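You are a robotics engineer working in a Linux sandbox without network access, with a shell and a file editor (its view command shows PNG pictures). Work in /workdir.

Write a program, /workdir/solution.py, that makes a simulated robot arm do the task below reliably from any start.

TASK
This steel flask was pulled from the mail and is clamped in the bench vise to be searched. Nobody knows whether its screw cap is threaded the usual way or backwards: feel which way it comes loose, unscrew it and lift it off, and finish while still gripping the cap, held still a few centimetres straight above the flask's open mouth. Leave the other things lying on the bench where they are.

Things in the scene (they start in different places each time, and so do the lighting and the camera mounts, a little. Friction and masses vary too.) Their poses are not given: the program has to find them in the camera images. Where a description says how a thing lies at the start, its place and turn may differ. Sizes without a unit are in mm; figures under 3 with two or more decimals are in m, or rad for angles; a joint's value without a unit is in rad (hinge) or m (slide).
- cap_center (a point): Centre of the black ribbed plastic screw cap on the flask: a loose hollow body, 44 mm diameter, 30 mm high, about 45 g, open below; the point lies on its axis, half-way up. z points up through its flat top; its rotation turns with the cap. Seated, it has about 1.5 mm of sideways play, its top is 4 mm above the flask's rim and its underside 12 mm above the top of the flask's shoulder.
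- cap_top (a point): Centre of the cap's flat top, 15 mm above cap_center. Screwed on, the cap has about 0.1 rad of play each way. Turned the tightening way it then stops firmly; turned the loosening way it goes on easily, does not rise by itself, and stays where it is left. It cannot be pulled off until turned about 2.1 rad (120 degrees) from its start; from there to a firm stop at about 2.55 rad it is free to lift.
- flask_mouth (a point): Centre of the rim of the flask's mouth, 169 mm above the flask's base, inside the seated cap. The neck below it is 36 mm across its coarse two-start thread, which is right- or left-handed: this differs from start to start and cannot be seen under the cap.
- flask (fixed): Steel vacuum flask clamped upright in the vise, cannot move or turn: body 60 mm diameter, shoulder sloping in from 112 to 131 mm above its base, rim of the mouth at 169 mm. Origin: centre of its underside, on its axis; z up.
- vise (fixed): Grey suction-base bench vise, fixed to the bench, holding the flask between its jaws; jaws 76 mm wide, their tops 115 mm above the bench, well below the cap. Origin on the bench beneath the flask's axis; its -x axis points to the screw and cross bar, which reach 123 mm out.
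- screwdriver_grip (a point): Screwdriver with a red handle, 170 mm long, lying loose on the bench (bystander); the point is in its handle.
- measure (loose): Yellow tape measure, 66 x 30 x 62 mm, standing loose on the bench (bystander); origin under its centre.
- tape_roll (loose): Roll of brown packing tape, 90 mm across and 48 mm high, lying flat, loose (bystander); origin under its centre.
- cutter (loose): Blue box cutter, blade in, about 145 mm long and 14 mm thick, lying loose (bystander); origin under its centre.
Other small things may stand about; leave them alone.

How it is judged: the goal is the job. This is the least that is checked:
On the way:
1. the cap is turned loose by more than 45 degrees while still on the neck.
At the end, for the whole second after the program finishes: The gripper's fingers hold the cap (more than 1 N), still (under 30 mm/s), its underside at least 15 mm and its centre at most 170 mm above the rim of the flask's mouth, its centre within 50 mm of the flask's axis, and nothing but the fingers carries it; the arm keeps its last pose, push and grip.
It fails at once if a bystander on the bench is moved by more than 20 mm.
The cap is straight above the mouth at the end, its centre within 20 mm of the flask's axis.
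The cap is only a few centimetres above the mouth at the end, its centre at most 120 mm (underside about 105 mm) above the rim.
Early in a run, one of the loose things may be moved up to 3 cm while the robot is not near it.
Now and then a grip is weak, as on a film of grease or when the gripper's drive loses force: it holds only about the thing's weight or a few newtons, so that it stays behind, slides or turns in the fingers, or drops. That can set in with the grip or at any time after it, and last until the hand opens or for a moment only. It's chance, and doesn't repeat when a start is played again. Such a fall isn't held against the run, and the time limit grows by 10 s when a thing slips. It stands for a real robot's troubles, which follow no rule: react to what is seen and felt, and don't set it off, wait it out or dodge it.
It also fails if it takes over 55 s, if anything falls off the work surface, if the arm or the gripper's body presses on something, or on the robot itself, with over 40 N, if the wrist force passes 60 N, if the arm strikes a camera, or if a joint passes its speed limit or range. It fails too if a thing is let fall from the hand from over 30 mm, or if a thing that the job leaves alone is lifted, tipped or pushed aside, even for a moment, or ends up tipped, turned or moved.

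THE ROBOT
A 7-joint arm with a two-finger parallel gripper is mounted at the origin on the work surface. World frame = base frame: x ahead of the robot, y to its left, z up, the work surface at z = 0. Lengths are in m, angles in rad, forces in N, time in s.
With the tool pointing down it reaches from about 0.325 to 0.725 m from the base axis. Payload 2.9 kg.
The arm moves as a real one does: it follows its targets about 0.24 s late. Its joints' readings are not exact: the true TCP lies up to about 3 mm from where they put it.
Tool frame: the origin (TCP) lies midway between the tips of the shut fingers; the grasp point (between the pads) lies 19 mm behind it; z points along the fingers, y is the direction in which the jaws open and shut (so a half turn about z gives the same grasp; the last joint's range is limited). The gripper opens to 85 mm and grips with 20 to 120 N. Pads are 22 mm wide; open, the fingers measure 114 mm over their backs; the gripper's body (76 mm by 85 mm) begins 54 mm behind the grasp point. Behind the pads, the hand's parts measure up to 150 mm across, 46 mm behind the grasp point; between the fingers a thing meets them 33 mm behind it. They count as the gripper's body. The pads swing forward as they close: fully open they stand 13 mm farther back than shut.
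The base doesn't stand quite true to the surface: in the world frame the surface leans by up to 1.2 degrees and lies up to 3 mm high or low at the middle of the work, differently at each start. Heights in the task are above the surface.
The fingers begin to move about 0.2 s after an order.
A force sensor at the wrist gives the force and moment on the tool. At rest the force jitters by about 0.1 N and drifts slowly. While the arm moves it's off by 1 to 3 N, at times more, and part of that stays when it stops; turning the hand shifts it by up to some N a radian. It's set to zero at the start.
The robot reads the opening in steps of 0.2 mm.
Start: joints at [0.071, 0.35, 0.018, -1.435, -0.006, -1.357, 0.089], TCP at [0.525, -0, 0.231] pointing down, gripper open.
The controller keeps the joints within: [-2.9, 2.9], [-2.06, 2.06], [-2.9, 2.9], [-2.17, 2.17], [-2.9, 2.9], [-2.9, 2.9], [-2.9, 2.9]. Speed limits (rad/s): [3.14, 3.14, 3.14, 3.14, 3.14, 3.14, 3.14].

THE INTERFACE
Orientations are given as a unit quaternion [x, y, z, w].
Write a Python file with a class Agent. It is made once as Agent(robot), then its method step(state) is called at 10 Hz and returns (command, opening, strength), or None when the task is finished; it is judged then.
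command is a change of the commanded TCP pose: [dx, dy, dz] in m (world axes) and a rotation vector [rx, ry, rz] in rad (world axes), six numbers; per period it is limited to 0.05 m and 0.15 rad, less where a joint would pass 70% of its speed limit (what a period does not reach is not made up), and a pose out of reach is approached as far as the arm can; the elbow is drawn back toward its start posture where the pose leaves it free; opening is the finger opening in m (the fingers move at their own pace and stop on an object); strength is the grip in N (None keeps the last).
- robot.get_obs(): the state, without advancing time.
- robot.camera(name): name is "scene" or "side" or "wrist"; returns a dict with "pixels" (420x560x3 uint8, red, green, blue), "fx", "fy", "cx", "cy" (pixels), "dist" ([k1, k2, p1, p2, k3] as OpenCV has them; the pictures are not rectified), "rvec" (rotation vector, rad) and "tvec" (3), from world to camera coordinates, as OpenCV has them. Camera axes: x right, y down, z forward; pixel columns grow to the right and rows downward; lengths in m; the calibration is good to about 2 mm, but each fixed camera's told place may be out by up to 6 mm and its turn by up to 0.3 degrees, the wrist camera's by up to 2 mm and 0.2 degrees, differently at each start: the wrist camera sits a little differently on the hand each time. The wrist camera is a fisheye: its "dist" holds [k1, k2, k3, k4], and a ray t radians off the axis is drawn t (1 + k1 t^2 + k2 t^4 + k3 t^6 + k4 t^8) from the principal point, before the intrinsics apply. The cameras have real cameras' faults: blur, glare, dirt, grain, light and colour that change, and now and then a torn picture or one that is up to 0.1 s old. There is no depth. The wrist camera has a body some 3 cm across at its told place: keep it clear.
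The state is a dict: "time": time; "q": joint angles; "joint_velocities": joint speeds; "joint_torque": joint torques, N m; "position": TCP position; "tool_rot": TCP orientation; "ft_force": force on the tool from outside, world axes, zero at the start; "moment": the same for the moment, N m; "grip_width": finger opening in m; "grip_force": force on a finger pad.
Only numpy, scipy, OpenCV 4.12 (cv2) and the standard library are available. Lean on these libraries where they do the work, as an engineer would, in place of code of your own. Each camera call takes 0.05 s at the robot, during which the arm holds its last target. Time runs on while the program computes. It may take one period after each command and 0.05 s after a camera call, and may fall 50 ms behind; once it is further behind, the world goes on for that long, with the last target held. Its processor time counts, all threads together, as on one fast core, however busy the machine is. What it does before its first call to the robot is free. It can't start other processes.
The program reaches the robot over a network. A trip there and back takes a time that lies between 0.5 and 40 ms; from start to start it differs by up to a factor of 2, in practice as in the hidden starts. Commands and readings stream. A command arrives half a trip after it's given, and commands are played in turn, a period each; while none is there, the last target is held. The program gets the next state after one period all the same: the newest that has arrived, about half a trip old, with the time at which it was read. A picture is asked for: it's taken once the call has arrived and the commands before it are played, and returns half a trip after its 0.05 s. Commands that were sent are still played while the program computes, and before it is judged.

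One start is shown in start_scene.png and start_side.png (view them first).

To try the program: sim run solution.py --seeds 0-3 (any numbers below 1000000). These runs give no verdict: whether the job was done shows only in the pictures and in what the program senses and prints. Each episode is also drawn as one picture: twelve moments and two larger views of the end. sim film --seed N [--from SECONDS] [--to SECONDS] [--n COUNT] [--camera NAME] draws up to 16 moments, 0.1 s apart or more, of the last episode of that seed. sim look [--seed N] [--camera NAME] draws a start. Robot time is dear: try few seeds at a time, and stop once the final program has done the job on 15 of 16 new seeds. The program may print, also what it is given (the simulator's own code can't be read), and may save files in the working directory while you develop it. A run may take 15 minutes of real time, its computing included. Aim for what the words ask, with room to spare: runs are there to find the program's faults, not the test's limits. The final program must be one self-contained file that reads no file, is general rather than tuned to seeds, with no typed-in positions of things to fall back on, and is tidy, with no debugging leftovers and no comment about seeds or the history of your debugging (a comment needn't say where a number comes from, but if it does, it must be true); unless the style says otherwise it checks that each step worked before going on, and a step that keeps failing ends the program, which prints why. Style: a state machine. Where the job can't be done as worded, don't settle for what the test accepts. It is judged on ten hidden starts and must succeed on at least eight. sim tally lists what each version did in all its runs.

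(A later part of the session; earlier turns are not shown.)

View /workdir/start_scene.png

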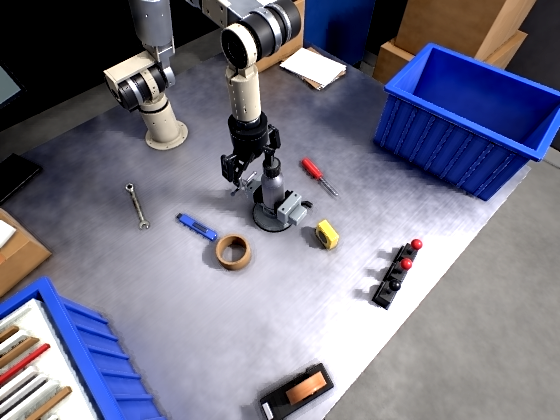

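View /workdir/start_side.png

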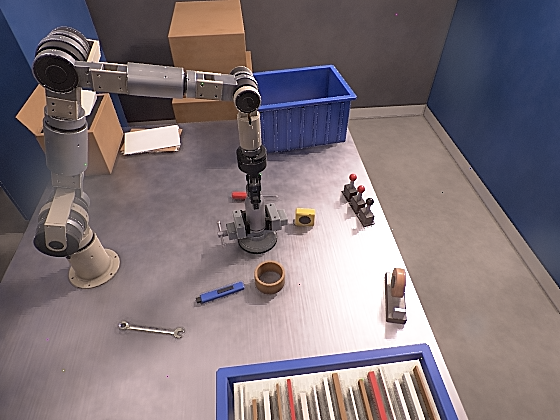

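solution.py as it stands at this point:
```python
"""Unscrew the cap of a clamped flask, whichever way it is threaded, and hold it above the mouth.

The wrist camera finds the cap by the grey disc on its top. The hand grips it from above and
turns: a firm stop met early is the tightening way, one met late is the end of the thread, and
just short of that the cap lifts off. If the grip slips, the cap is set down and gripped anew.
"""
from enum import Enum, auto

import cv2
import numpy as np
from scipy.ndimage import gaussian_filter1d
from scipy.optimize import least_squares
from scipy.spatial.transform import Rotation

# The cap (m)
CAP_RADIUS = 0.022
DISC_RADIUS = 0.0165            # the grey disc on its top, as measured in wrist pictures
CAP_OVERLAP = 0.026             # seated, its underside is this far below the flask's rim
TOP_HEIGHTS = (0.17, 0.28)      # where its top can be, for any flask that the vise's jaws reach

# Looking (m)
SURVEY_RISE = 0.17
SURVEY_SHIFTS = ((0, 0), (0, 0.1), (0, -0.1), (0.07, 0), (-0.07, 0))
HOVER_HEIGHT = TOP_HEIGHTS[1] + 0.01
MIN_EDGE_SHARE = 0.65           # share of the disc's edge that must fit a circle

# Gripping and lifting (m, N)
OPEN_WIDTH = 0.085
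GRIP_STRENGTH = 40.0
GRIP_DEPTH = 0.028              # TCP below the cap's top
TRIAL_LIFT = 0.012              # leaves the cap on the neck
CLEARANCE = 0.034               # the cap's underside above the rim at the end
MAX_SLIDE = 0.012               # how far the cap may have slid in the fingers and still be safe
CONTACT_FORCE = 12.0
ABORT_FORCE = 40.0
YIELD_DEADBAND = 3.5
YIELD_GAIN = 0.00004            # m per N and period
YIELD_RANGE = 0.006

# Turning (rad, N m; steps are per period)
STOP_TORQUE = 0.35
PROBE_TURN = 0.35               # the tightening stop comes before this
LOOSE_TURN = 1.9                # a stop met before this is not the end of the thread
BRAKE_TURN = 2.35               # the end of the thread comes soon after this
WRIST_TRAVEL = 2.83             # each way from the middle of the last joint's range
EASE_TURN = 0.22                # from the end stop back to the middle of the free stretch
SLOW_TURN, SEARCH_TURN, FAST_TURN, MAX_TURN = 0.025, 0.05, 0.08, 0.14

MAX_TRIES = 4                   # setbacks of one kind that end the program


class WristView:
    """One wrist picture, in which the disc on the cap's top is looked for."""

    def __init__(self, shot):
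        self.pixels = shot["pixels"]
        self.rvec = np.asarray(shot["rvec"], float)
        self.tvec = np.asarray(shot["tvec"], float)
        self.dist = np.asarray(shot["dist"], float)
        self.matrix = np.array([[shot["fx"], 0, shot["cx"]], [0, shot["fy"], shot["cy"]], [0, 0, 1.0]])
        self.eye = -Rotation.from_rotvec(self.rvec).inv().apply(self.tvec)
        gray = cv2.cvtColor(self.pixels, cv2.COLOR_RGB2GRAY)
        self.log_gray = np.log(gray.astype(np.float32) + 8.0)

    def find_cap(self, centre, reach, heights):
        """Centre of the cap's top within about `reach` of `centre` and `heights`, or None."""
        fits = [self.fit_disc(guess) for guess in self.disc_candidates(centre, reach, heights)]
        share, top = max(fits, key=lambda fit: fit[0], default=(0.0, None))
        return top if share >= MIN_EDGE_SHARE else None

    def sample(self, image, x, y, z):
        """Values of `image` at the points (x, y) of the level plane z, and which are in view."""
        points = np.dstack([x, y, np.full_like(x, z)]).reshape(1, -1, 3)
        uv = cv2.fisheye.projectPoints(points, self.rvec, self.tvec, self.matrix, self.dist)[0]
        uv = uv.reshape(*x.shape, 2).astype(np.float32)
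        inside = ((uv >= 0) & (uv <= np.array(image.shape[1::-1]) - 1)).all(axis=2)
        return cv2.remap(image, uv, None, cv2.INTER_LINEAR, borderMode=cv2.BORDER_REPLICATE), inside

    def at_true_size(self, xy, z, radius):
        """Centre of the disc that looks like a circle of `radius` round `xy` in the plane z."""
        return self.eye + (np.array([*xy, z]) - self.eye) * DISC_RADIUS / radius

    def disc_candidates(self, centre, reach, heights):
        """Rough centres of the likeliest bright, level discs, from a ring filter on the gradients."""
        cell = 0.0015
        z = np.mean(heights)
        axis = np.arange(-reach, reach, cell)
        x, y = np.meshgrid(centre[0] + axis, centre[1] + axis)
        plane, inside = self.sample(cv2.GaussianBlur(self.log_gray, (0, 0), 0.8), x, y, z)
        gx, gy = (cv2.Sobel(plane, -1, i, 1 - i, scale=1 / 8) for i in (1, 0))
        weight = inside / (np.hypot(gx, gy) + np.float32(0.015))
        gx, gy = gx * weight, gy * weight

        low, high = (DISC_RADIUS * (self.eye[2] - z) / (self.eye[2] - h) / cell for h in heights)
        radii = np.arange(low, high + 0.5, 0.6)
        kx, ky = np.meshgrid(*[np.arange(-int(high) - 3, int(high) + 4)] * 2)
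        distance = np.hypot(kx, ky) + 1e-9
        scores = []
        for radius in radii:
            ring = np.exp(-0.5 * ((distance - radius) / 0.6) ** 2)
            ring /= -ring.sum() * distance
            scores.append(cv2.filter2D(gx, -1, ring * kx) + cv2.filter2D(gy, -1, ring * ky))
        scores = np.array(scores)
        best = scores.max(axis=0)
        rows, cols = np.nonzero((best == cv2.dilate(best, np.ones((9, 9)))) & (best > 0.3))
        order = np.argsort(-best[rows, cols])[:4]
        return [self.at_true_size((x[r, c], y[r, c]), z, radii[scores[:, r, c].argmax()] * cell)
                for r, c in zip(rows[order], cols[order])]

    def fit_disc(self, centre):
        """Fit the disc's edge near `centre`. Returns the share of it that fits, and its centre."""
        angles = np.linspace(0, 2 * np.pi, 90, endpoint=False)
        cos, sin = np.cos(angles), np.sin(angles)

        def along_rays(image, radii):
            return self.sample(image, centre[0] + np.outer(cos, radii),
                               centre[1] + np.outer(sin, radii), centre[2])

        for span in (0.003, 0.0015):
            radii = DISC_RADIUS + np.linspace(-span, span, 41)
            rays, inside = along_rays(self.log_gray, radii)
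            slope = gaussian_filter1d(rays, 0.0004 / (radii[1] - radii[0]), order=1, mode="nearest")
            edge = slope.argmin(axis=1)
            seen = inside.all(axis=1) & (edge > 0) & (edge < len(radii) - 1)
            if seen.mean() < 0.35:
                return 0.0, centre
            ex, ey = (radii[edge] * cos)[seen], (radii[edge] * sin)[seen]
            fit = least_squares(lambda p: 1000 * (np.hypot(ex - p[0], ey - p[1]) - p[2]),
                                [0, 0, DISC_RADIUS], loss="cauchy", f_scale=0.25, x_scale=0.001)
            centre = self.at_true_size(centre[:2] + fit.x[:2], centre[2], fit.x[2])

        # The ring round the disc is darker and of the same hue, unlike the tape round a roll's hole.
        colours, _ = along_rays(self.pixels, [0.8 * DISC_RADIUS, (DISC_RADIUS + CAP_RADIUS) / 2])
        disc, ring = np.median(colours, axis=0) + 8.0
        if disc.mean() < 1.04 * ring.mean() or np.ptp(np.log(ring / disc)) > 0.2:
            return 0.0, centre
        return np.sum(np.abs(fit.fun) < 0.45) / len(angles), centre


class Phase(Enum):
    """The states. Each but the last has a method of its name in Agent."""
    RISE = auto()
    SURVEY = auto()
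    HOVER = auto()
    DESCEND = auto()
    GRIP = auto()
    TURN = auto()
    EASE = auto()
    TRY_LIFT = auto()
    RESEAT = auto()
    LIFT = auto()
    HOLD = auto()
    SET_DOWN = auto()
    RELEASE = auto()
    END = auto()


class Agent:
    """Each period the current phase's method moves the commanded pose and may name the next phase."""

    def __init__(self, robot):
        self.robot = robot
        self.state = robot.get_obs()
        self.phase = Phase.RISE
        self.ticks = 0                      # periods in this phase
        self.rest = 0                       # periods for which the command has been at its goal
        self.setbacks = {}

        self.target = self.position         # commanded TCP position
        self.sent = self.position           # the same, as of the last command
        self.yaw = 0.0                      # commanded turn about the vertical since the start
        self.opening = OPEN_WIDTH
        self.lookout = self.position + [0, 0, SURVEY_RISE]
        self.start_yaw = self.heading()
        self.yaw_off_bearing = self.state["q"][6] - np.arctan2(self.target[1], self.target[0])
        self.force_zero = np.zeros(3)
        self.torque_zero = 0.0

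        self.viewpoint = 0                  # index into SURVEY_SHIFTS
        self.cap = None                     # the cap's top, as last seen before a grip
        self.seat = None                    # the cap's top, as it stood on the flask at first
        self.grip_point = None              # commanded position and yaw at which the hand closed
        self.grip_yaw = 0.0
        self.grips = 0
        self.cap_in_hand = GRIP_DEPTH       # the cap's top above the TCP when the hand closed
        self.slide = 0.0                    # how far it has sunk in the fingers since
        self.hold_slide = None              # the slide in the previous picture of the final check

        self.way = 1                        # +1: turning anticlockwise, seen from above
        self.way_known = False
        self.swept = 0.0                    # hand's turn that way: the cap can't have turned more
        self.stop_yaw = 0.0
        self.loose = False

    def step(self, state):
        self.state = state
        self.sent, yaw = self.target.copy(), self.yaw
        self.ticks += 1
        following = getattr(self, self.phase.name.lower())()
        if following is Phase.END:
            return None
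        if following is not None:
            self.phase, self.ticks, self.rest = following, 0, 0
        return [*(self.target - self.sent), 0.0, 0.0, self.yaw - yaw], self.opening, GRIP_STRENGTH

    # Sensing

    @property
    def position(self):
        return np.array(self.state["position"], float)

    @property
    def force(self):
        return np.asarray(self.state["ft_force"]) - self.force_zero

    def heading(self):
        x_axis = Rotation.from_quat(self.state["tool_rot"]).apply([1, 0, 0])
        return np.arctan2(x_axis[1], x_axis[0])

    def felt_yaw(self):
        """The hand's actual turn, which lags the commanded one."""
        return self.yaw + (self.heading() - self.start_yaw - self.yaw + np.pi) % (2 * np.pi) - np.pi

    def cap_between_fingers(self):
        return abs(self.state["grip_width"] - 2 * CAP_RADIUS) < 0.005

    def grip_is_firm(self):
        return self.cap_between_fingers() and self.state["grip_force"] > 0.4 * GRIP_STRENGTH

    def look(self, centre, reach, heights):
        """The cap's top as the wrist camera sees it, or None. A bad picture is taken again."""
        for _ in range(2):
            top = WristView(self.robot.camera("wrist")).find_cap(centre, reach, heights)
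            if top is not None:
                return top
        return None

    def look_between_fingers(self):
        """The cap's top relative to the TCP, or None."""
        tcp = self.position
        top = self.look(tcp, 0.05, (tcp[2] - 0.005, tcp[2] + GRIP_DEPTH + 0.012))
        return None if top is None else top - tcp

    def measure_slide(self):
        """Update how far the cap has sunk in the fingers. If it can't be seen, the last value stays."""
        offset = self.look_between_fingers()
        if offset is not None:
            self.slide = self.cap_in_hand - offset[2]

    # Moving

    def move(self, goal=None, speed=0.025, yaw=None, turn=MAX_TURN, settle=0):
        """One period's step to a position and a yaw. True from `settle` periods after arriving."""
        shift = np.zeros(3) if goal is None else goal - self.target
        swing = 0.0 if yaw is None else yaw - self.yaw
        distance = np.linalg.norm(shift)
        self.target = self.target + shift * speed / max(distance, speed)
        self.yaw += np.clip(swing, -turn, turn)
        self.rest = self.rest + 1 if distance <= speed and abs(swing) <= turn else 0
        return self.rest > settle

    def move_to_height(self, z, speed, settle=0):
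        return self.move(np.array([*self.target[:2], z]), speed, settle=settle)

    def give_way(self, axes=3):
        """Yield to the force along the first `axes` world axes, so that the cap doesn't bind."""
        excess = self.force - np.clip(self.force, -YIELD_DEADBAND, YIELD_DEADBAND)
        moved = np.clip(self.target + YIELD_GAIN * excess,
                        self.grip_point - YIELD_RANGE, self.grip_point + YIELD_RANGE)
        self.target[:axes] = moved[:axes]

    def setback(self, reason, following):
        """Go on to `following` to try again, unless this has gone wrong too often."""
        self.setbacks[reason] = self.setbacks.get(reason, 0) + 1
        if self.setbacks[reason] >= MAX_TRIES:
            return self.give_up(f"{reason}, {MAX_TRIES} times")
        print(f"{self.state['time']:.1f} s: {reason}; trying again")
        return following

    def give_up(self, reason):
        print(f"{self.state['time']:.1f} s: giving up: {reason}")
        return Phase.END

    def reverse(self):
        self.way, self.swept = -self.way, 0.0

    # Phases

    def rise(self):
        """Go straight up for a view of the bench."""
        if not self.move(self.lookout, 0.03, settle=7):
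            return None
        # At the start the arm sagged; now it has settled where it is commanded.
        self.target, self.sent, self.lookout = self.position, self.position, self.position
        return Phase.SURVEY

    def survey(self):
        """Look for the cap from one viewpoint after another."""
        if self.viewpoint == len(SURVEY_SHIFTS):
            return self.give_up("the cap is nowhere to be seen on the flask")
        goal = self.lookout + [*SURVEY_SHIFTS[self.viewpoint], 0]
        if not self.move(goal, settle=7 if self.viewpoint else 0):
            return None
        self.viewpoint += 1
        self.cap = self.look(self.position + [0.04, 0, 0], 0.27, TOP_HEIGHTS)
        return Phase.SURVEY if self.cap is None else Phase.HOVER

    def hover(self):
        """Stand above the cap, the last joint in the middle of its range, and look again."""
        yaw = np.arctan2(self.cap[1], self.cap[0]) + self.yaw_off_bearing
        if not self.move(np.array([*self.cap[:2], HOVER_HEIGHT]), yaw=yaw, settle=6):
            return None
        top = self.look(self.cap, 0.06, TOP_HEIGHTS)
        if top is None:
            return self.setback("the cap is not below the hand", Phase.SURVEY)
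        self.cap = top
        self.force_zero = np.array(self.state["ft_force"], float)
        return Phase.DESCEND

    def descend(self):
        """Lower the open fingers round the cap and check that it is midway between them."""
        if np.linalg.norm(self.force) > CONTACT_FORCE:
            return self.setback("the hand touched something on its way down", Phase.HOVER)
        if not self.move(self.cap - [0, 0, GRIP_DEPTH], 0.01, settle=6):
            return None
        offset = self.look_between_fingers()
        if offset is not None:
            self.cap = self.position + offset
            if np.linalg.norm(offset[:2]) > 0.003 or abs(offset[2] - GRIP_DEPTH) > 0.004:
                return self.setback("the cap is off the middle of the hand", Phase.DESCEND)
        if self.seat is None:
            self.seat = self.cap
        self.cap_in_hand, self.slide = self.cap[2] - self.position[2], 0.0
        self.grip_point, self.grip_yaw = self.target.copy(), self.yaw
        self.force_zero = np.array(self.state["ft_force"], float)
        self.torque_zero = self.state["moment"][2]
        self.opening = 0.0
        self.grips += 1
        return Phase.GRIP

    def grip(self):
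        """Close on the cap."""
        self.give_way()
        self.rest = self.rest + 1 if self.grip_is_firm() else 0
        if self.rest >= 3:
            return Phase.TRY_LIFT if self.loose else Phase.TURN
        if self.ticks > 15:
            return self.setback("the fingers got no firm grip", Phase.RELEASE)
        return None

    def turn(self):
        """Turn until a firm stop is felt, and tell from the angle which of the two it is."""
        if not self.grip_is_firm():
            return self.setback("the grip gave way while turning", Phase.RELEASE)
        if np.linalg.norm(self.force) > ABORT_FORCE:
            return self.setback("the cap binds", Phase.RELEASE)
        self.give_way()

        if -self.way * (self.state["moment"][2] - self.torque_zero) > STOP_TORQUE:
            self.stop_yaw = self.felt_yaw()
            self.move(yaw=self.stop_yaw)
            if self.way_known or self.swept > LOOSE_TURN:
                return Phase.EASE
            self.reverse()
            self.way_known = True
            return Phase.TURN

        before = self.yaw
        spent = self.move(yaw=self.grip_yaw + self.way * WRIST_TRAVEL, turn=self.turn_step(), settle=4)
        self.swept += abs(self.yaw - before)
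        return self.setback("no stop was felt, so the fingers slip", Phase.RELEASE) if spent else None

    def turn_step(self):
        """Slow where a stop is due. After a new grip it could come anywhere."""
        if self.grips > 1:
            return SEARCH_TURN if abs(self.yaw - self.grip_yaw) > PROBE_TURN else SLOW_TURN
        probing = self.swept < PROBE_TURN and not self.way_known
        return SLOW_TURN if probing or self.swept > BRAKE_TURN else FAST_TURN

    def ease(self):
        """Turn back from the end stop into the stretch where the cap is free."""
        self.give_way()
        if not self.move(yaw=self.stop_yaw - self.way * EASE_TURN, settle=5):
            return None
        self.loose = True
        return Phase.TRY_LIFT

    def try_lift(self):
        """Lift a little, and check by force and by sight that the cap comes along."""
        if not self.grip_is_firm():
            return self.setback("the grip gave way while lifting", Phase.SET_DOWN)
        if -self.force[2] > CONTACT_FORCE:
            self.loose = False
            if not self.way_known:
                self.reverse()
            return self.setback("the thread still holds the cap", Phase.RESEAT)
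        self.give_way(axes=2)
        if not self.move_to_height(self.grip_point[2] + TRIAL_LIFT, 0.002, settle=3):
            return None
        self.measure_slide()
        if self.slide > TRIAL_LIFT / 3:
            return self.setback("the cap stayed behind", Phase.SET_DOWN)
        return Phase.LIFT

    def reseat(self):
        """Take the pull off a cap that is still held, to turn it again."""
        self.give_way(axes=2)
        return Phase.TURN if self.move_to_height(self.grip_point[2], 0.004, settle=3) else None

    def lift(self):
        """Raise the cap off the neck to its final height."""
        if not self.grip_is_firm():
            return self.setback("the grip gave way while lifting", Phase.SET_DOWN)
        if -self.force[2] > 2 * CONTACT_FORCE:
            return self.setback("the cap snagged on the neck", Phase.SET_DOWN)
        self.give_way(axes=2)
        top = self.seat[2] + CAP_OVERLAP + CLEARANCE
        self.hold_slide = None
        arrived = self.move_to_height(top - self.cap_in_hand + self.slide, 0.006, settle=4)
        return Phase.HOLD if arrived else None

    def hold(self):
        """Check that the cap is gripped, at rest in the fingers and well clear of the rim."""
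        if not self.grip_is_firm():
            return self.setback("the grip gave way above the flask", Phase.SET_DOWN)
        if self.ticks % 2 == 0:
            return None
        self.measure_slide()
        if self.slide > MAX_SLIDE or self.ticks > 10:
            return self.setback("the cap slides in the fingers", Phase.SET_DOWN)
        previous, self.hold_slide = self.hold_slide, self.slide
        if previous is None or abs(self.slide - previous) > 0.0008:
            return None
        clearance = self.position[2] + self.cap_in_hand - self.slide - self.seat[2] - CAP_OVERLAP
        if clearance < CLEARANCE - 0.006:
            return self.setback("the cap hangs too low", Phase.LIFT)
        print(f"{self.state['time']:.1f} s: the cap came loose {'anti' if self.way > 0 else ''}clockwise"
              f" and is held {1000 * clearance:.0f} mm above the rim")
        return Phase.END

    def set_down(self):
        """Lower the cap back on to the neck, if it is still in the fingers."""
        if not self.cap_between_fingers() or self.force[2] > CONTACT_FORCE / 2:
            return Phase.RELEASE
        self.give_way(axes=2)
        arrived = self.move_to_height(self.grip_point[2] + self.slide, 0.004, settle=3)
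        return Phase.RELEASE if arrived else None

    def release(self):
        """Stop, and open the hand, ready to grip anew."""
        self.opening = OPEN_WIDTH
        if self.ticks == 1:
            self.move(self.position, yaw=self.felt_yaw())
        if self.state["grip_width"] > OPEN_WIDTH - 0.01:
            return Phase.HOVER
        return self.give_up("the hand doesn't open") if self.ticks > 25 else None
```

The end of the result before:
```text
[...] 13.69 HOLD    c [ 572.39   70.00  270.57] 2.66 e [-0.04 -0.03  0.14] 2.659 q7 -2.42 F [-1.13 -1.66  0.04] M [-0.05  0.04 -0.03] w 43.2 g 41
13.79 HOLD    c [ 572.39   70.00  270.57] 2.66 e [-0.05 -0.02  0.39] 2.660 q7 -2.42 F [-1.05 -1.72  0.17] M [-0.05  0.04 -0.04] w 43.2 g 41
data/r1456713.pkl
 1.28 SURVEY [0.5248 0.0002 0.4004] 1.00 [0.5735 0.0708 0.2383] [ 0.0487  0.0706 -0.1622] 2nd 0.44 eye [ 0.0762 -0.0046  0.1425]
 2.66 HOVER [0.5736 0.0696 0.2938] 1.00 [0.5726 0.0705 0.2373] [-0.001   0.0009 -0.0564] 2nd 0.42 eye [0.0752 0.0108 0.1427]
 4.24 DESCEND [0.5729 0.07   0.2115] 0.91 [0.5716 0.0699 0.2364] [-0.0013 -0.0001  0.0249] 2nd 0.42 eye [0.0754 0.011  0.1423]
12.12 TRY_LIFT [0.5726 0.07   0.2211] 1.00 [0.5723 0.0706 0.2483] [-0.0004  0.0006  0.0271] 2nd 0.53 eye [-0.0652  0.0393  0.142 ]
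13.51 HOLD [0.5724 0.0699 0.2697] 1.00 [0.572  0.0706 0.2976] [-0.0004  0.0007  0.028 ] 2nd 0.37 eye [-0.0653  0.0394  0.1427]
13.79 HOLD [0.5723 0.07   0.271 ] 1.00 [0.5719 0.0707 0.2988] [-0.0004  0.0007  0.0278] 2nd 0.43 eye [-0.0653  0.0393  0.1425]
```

```bash
cd /workdir; python3 - <<'E'
s=open('solution.py').read()
s=s.replace("""YIELD_RANGE = 0.006
""","""YIELD_RANGE = 0.006
SEATING_PUSH = (2.0, 10.0)      # keeps the cap down while it turns, or it could ride over its stop
SEATING_RANGE = 0.0015
""")
a=s.index("    def give_way");b=s.index("    def setback")
s=s[:a]+'''    def comply(self, axes, band, reach):
        """Along the world `axes`, yield to a force outside `band`, up to `reach` from the grip point."""
        excess = self.force - np.clip(self.force, *band)
        moved = np.clip(self.target + YIELD_GAIN * excess, self.grip_point - reach, self.grip_point + reach)
        self.target[axes] = moved[axes]

    def give_way(self):
        """Yield sideways, so that the cap doesn't bind on the neck."""
        self.comply([0, 1], (-YIELD_DEADBAND, YIELD_DEADBAND), YIELD_RANGE)

    def keep_seated(self):
        """Give way sideways and push lightly down."""
        self.give_way()
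        self.comply([2], SEATING_PUSH, SEATING_RANGE)

'''+s[b:]
a=s.index("    # Phases")
s=s[:a]+s[a:].replace("self.give_way()","self.keep_seated()").replace("self.give_way(axes=2)","self.give_way()")
s=s.replace('''        """Close on the cap."""
        self.keep_seated()''','''        """Close on the cap."""
        self.give_way()''')
open('solution.py','w').write(s)
E
cat > inj_drop.txt <<'E'
def inject(s,st,o):
    if 't' not in s.mem and s.phase.name=='HOLD': s.mem['t']=st['time']
    if 't' in s.mem and st['time']<s.mem['t']+0.45: return o[0],0.046,o[2]
    return o
_step=Agent.step
def step(s,st):
    if 't' in s.mem and s.phase.name=='HOLD' and s.grips==1: s.hold_slide=None
    return _step(s,st)
Agent.step=step
E
cat solution.py wrap.txt inj_drop.txt > dev.py; sim run dev.py --seeds 6-9
```

```text
seed 6: ran (25.46 s, 0.59 s of it while the program computed)
  peaks (forces smoothed over 0.04 s; joint_speed as a share of its limit): {'wrist_N': 17.09, 'joint_speed': 0.43}
  printed:
    13.7 s: the grip gave way above the flask; trying again
    17.5 s: the cap is not below the hand; trying again
    24.1 s: giving up: the cap is nowhere to be seen on the flask
    RISE@0.0 SURVEY@1.3 HOVER@1.6 DESCEND@2.8 GRIP@4.4 TURN@5.2 EASE@10.6 TRY_LIFT@11.3 LIFT@12.3 HOLD@13.5 SET_DOWN@13.8 RELEASE@14.3 HOVER@15.2 SURVEY@17.8
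    /workdir/data/r1468815.pkl seat [0.5716 0.0699 0.2364] slide -0.0031 maxMz 0.78 q7 2.57 shots 15 dxy [-0.1166 -0.0699]
seed 7: ran (34.36 s, 0.38 s of it while the program computed)
  peaks (forces smoothed over 0.04 s; joint_speed as a share of its limit): {'wrist_N': 18.25, 'joint_speed': 0.44}
  printed:
    5.3 s: the grip gave way while turning; trying again
    20.0 s: the grip gave way above the flask; trying again
    23.8 s: the cap is not below the hand; trying again
    28.3 s: the cap is not below the hand; trying again
    32.8 s: the cap is not below the hand; trying again
    33.0 s: giving up: the cap is nowhere to be seen on the flask
    RISE@0.0 SURVEY@1.3 HOVER@1.5 DESCEND@2.9 GRIP@4.5 TURN@5.3 RELEASE@5.4 HOVER@6.0 DESCEND@7.1 GRIP@8.6 TURN@9.4 EASE@16.8 TRY_LIFT@17.5 LIFT@18.5 HOLD@19.8 SET_DOWN@20.1 RELEASE@20.6 HOVER@21.5 SURVEY@24.1 HOVER@27.2 SURVEY@28.5 HOVER@31.5 SURVEY@33.0
    /workdir/data/r1470969.pkl seat [0.5668 0.1106 0.2361] slide -0.0002 maxMz 1.63 q7 2.64 shots 19 dxy [-0.0032 -0.0123]
seed 8: ran (36.37 s, 0.46 s of it while the program computed)
  peaks (forces smoothed over 0.04 s; joint_speed as a share of its limit): {'wrist_N': 17.65, 'joint_speed': 0.44}
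  printed:
    5.3 s: the grip gave way while turning; trying again
    9.5 s: the grip gave way while turning; trying again
    23.3 s: the grip gave way above the flask; trying again
    27.1 s: the cap is not below the hand; trying again
    34.8 s: the cap is not below the hand; trying again
    35.0 s: giving up: the cap is nowhere to be seen on the flask
    RISE@0.0 SURVEY@1.3 HOVER@1.6 DESCEND@2.9 GRIP@4.5 TURN@5.3 RELEASE@5.4 HOVER@6.0 DESCEND@7.1 GRIP@8.7 TURN@9.5 RELEASE@9.6 HOVER@10.2 DESCEND@11.3 GRIP@12.9 TURN@13.7 EASE@20.2 TRY_LIFT@20.9 LIFT@21.9 HOLD@23.1 SET_DOWN@23.4 RELEASE@23.9 HOVER@24.8 SURVEY@27.4 HOVER@33.7 SURVEY@35.0
    /workdir/data/r1471213.pkl seat [0.5049 0.1302 0.2343] slide -0.0007 maxMz 1.42 q7 2.69 shots 21 dxy [ 0.0268 -0.1449]
seed 9: ran (26.34 s, 0.62 s of it while the program computed)
  peaks (forces smoothed over 0.04 s; joint_speed as a share of its limit): {'wrist_N': 12.61, 'joint_speed': 0.43}
  printed:
    13.9 s: the grip gave way above the flask; trying again
    17.7 s: the cap is not below the hand; trying again
    25.0 s: giving up: the cap is nowhere to be seen on the flask
    RISE@0.0 SURVEY@1.3 HOVER@1.6 DESCEND@3.1 GRIP@4.7 TURN@5.5 EASE@10.8 TRY_LIFT@11.4 LIFT@12.4 HOLD@13.7 SET_DOWN@14.0 RELEASE@14.5 HOVER@15.4 SURVEY@18.0
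    /workdir/data/r1469522.pkl seat [ 0.4956 -0.1464  0.2367] slide -0.0005 maxMz 0.75 q7 2.58 shots 15 dxy [-0.0405  0.1463]
seed 6 drawn, picture: /workdir/pics/film_24_6.png
seed 7 drawn, picture: /workdir/pics/film_24_7.png
seed 8 drawn, picture: /workdir/pics/film_24_8.png
seed 9 drawn, picture: /workdir/pics/film_24_9.png
4 run
```

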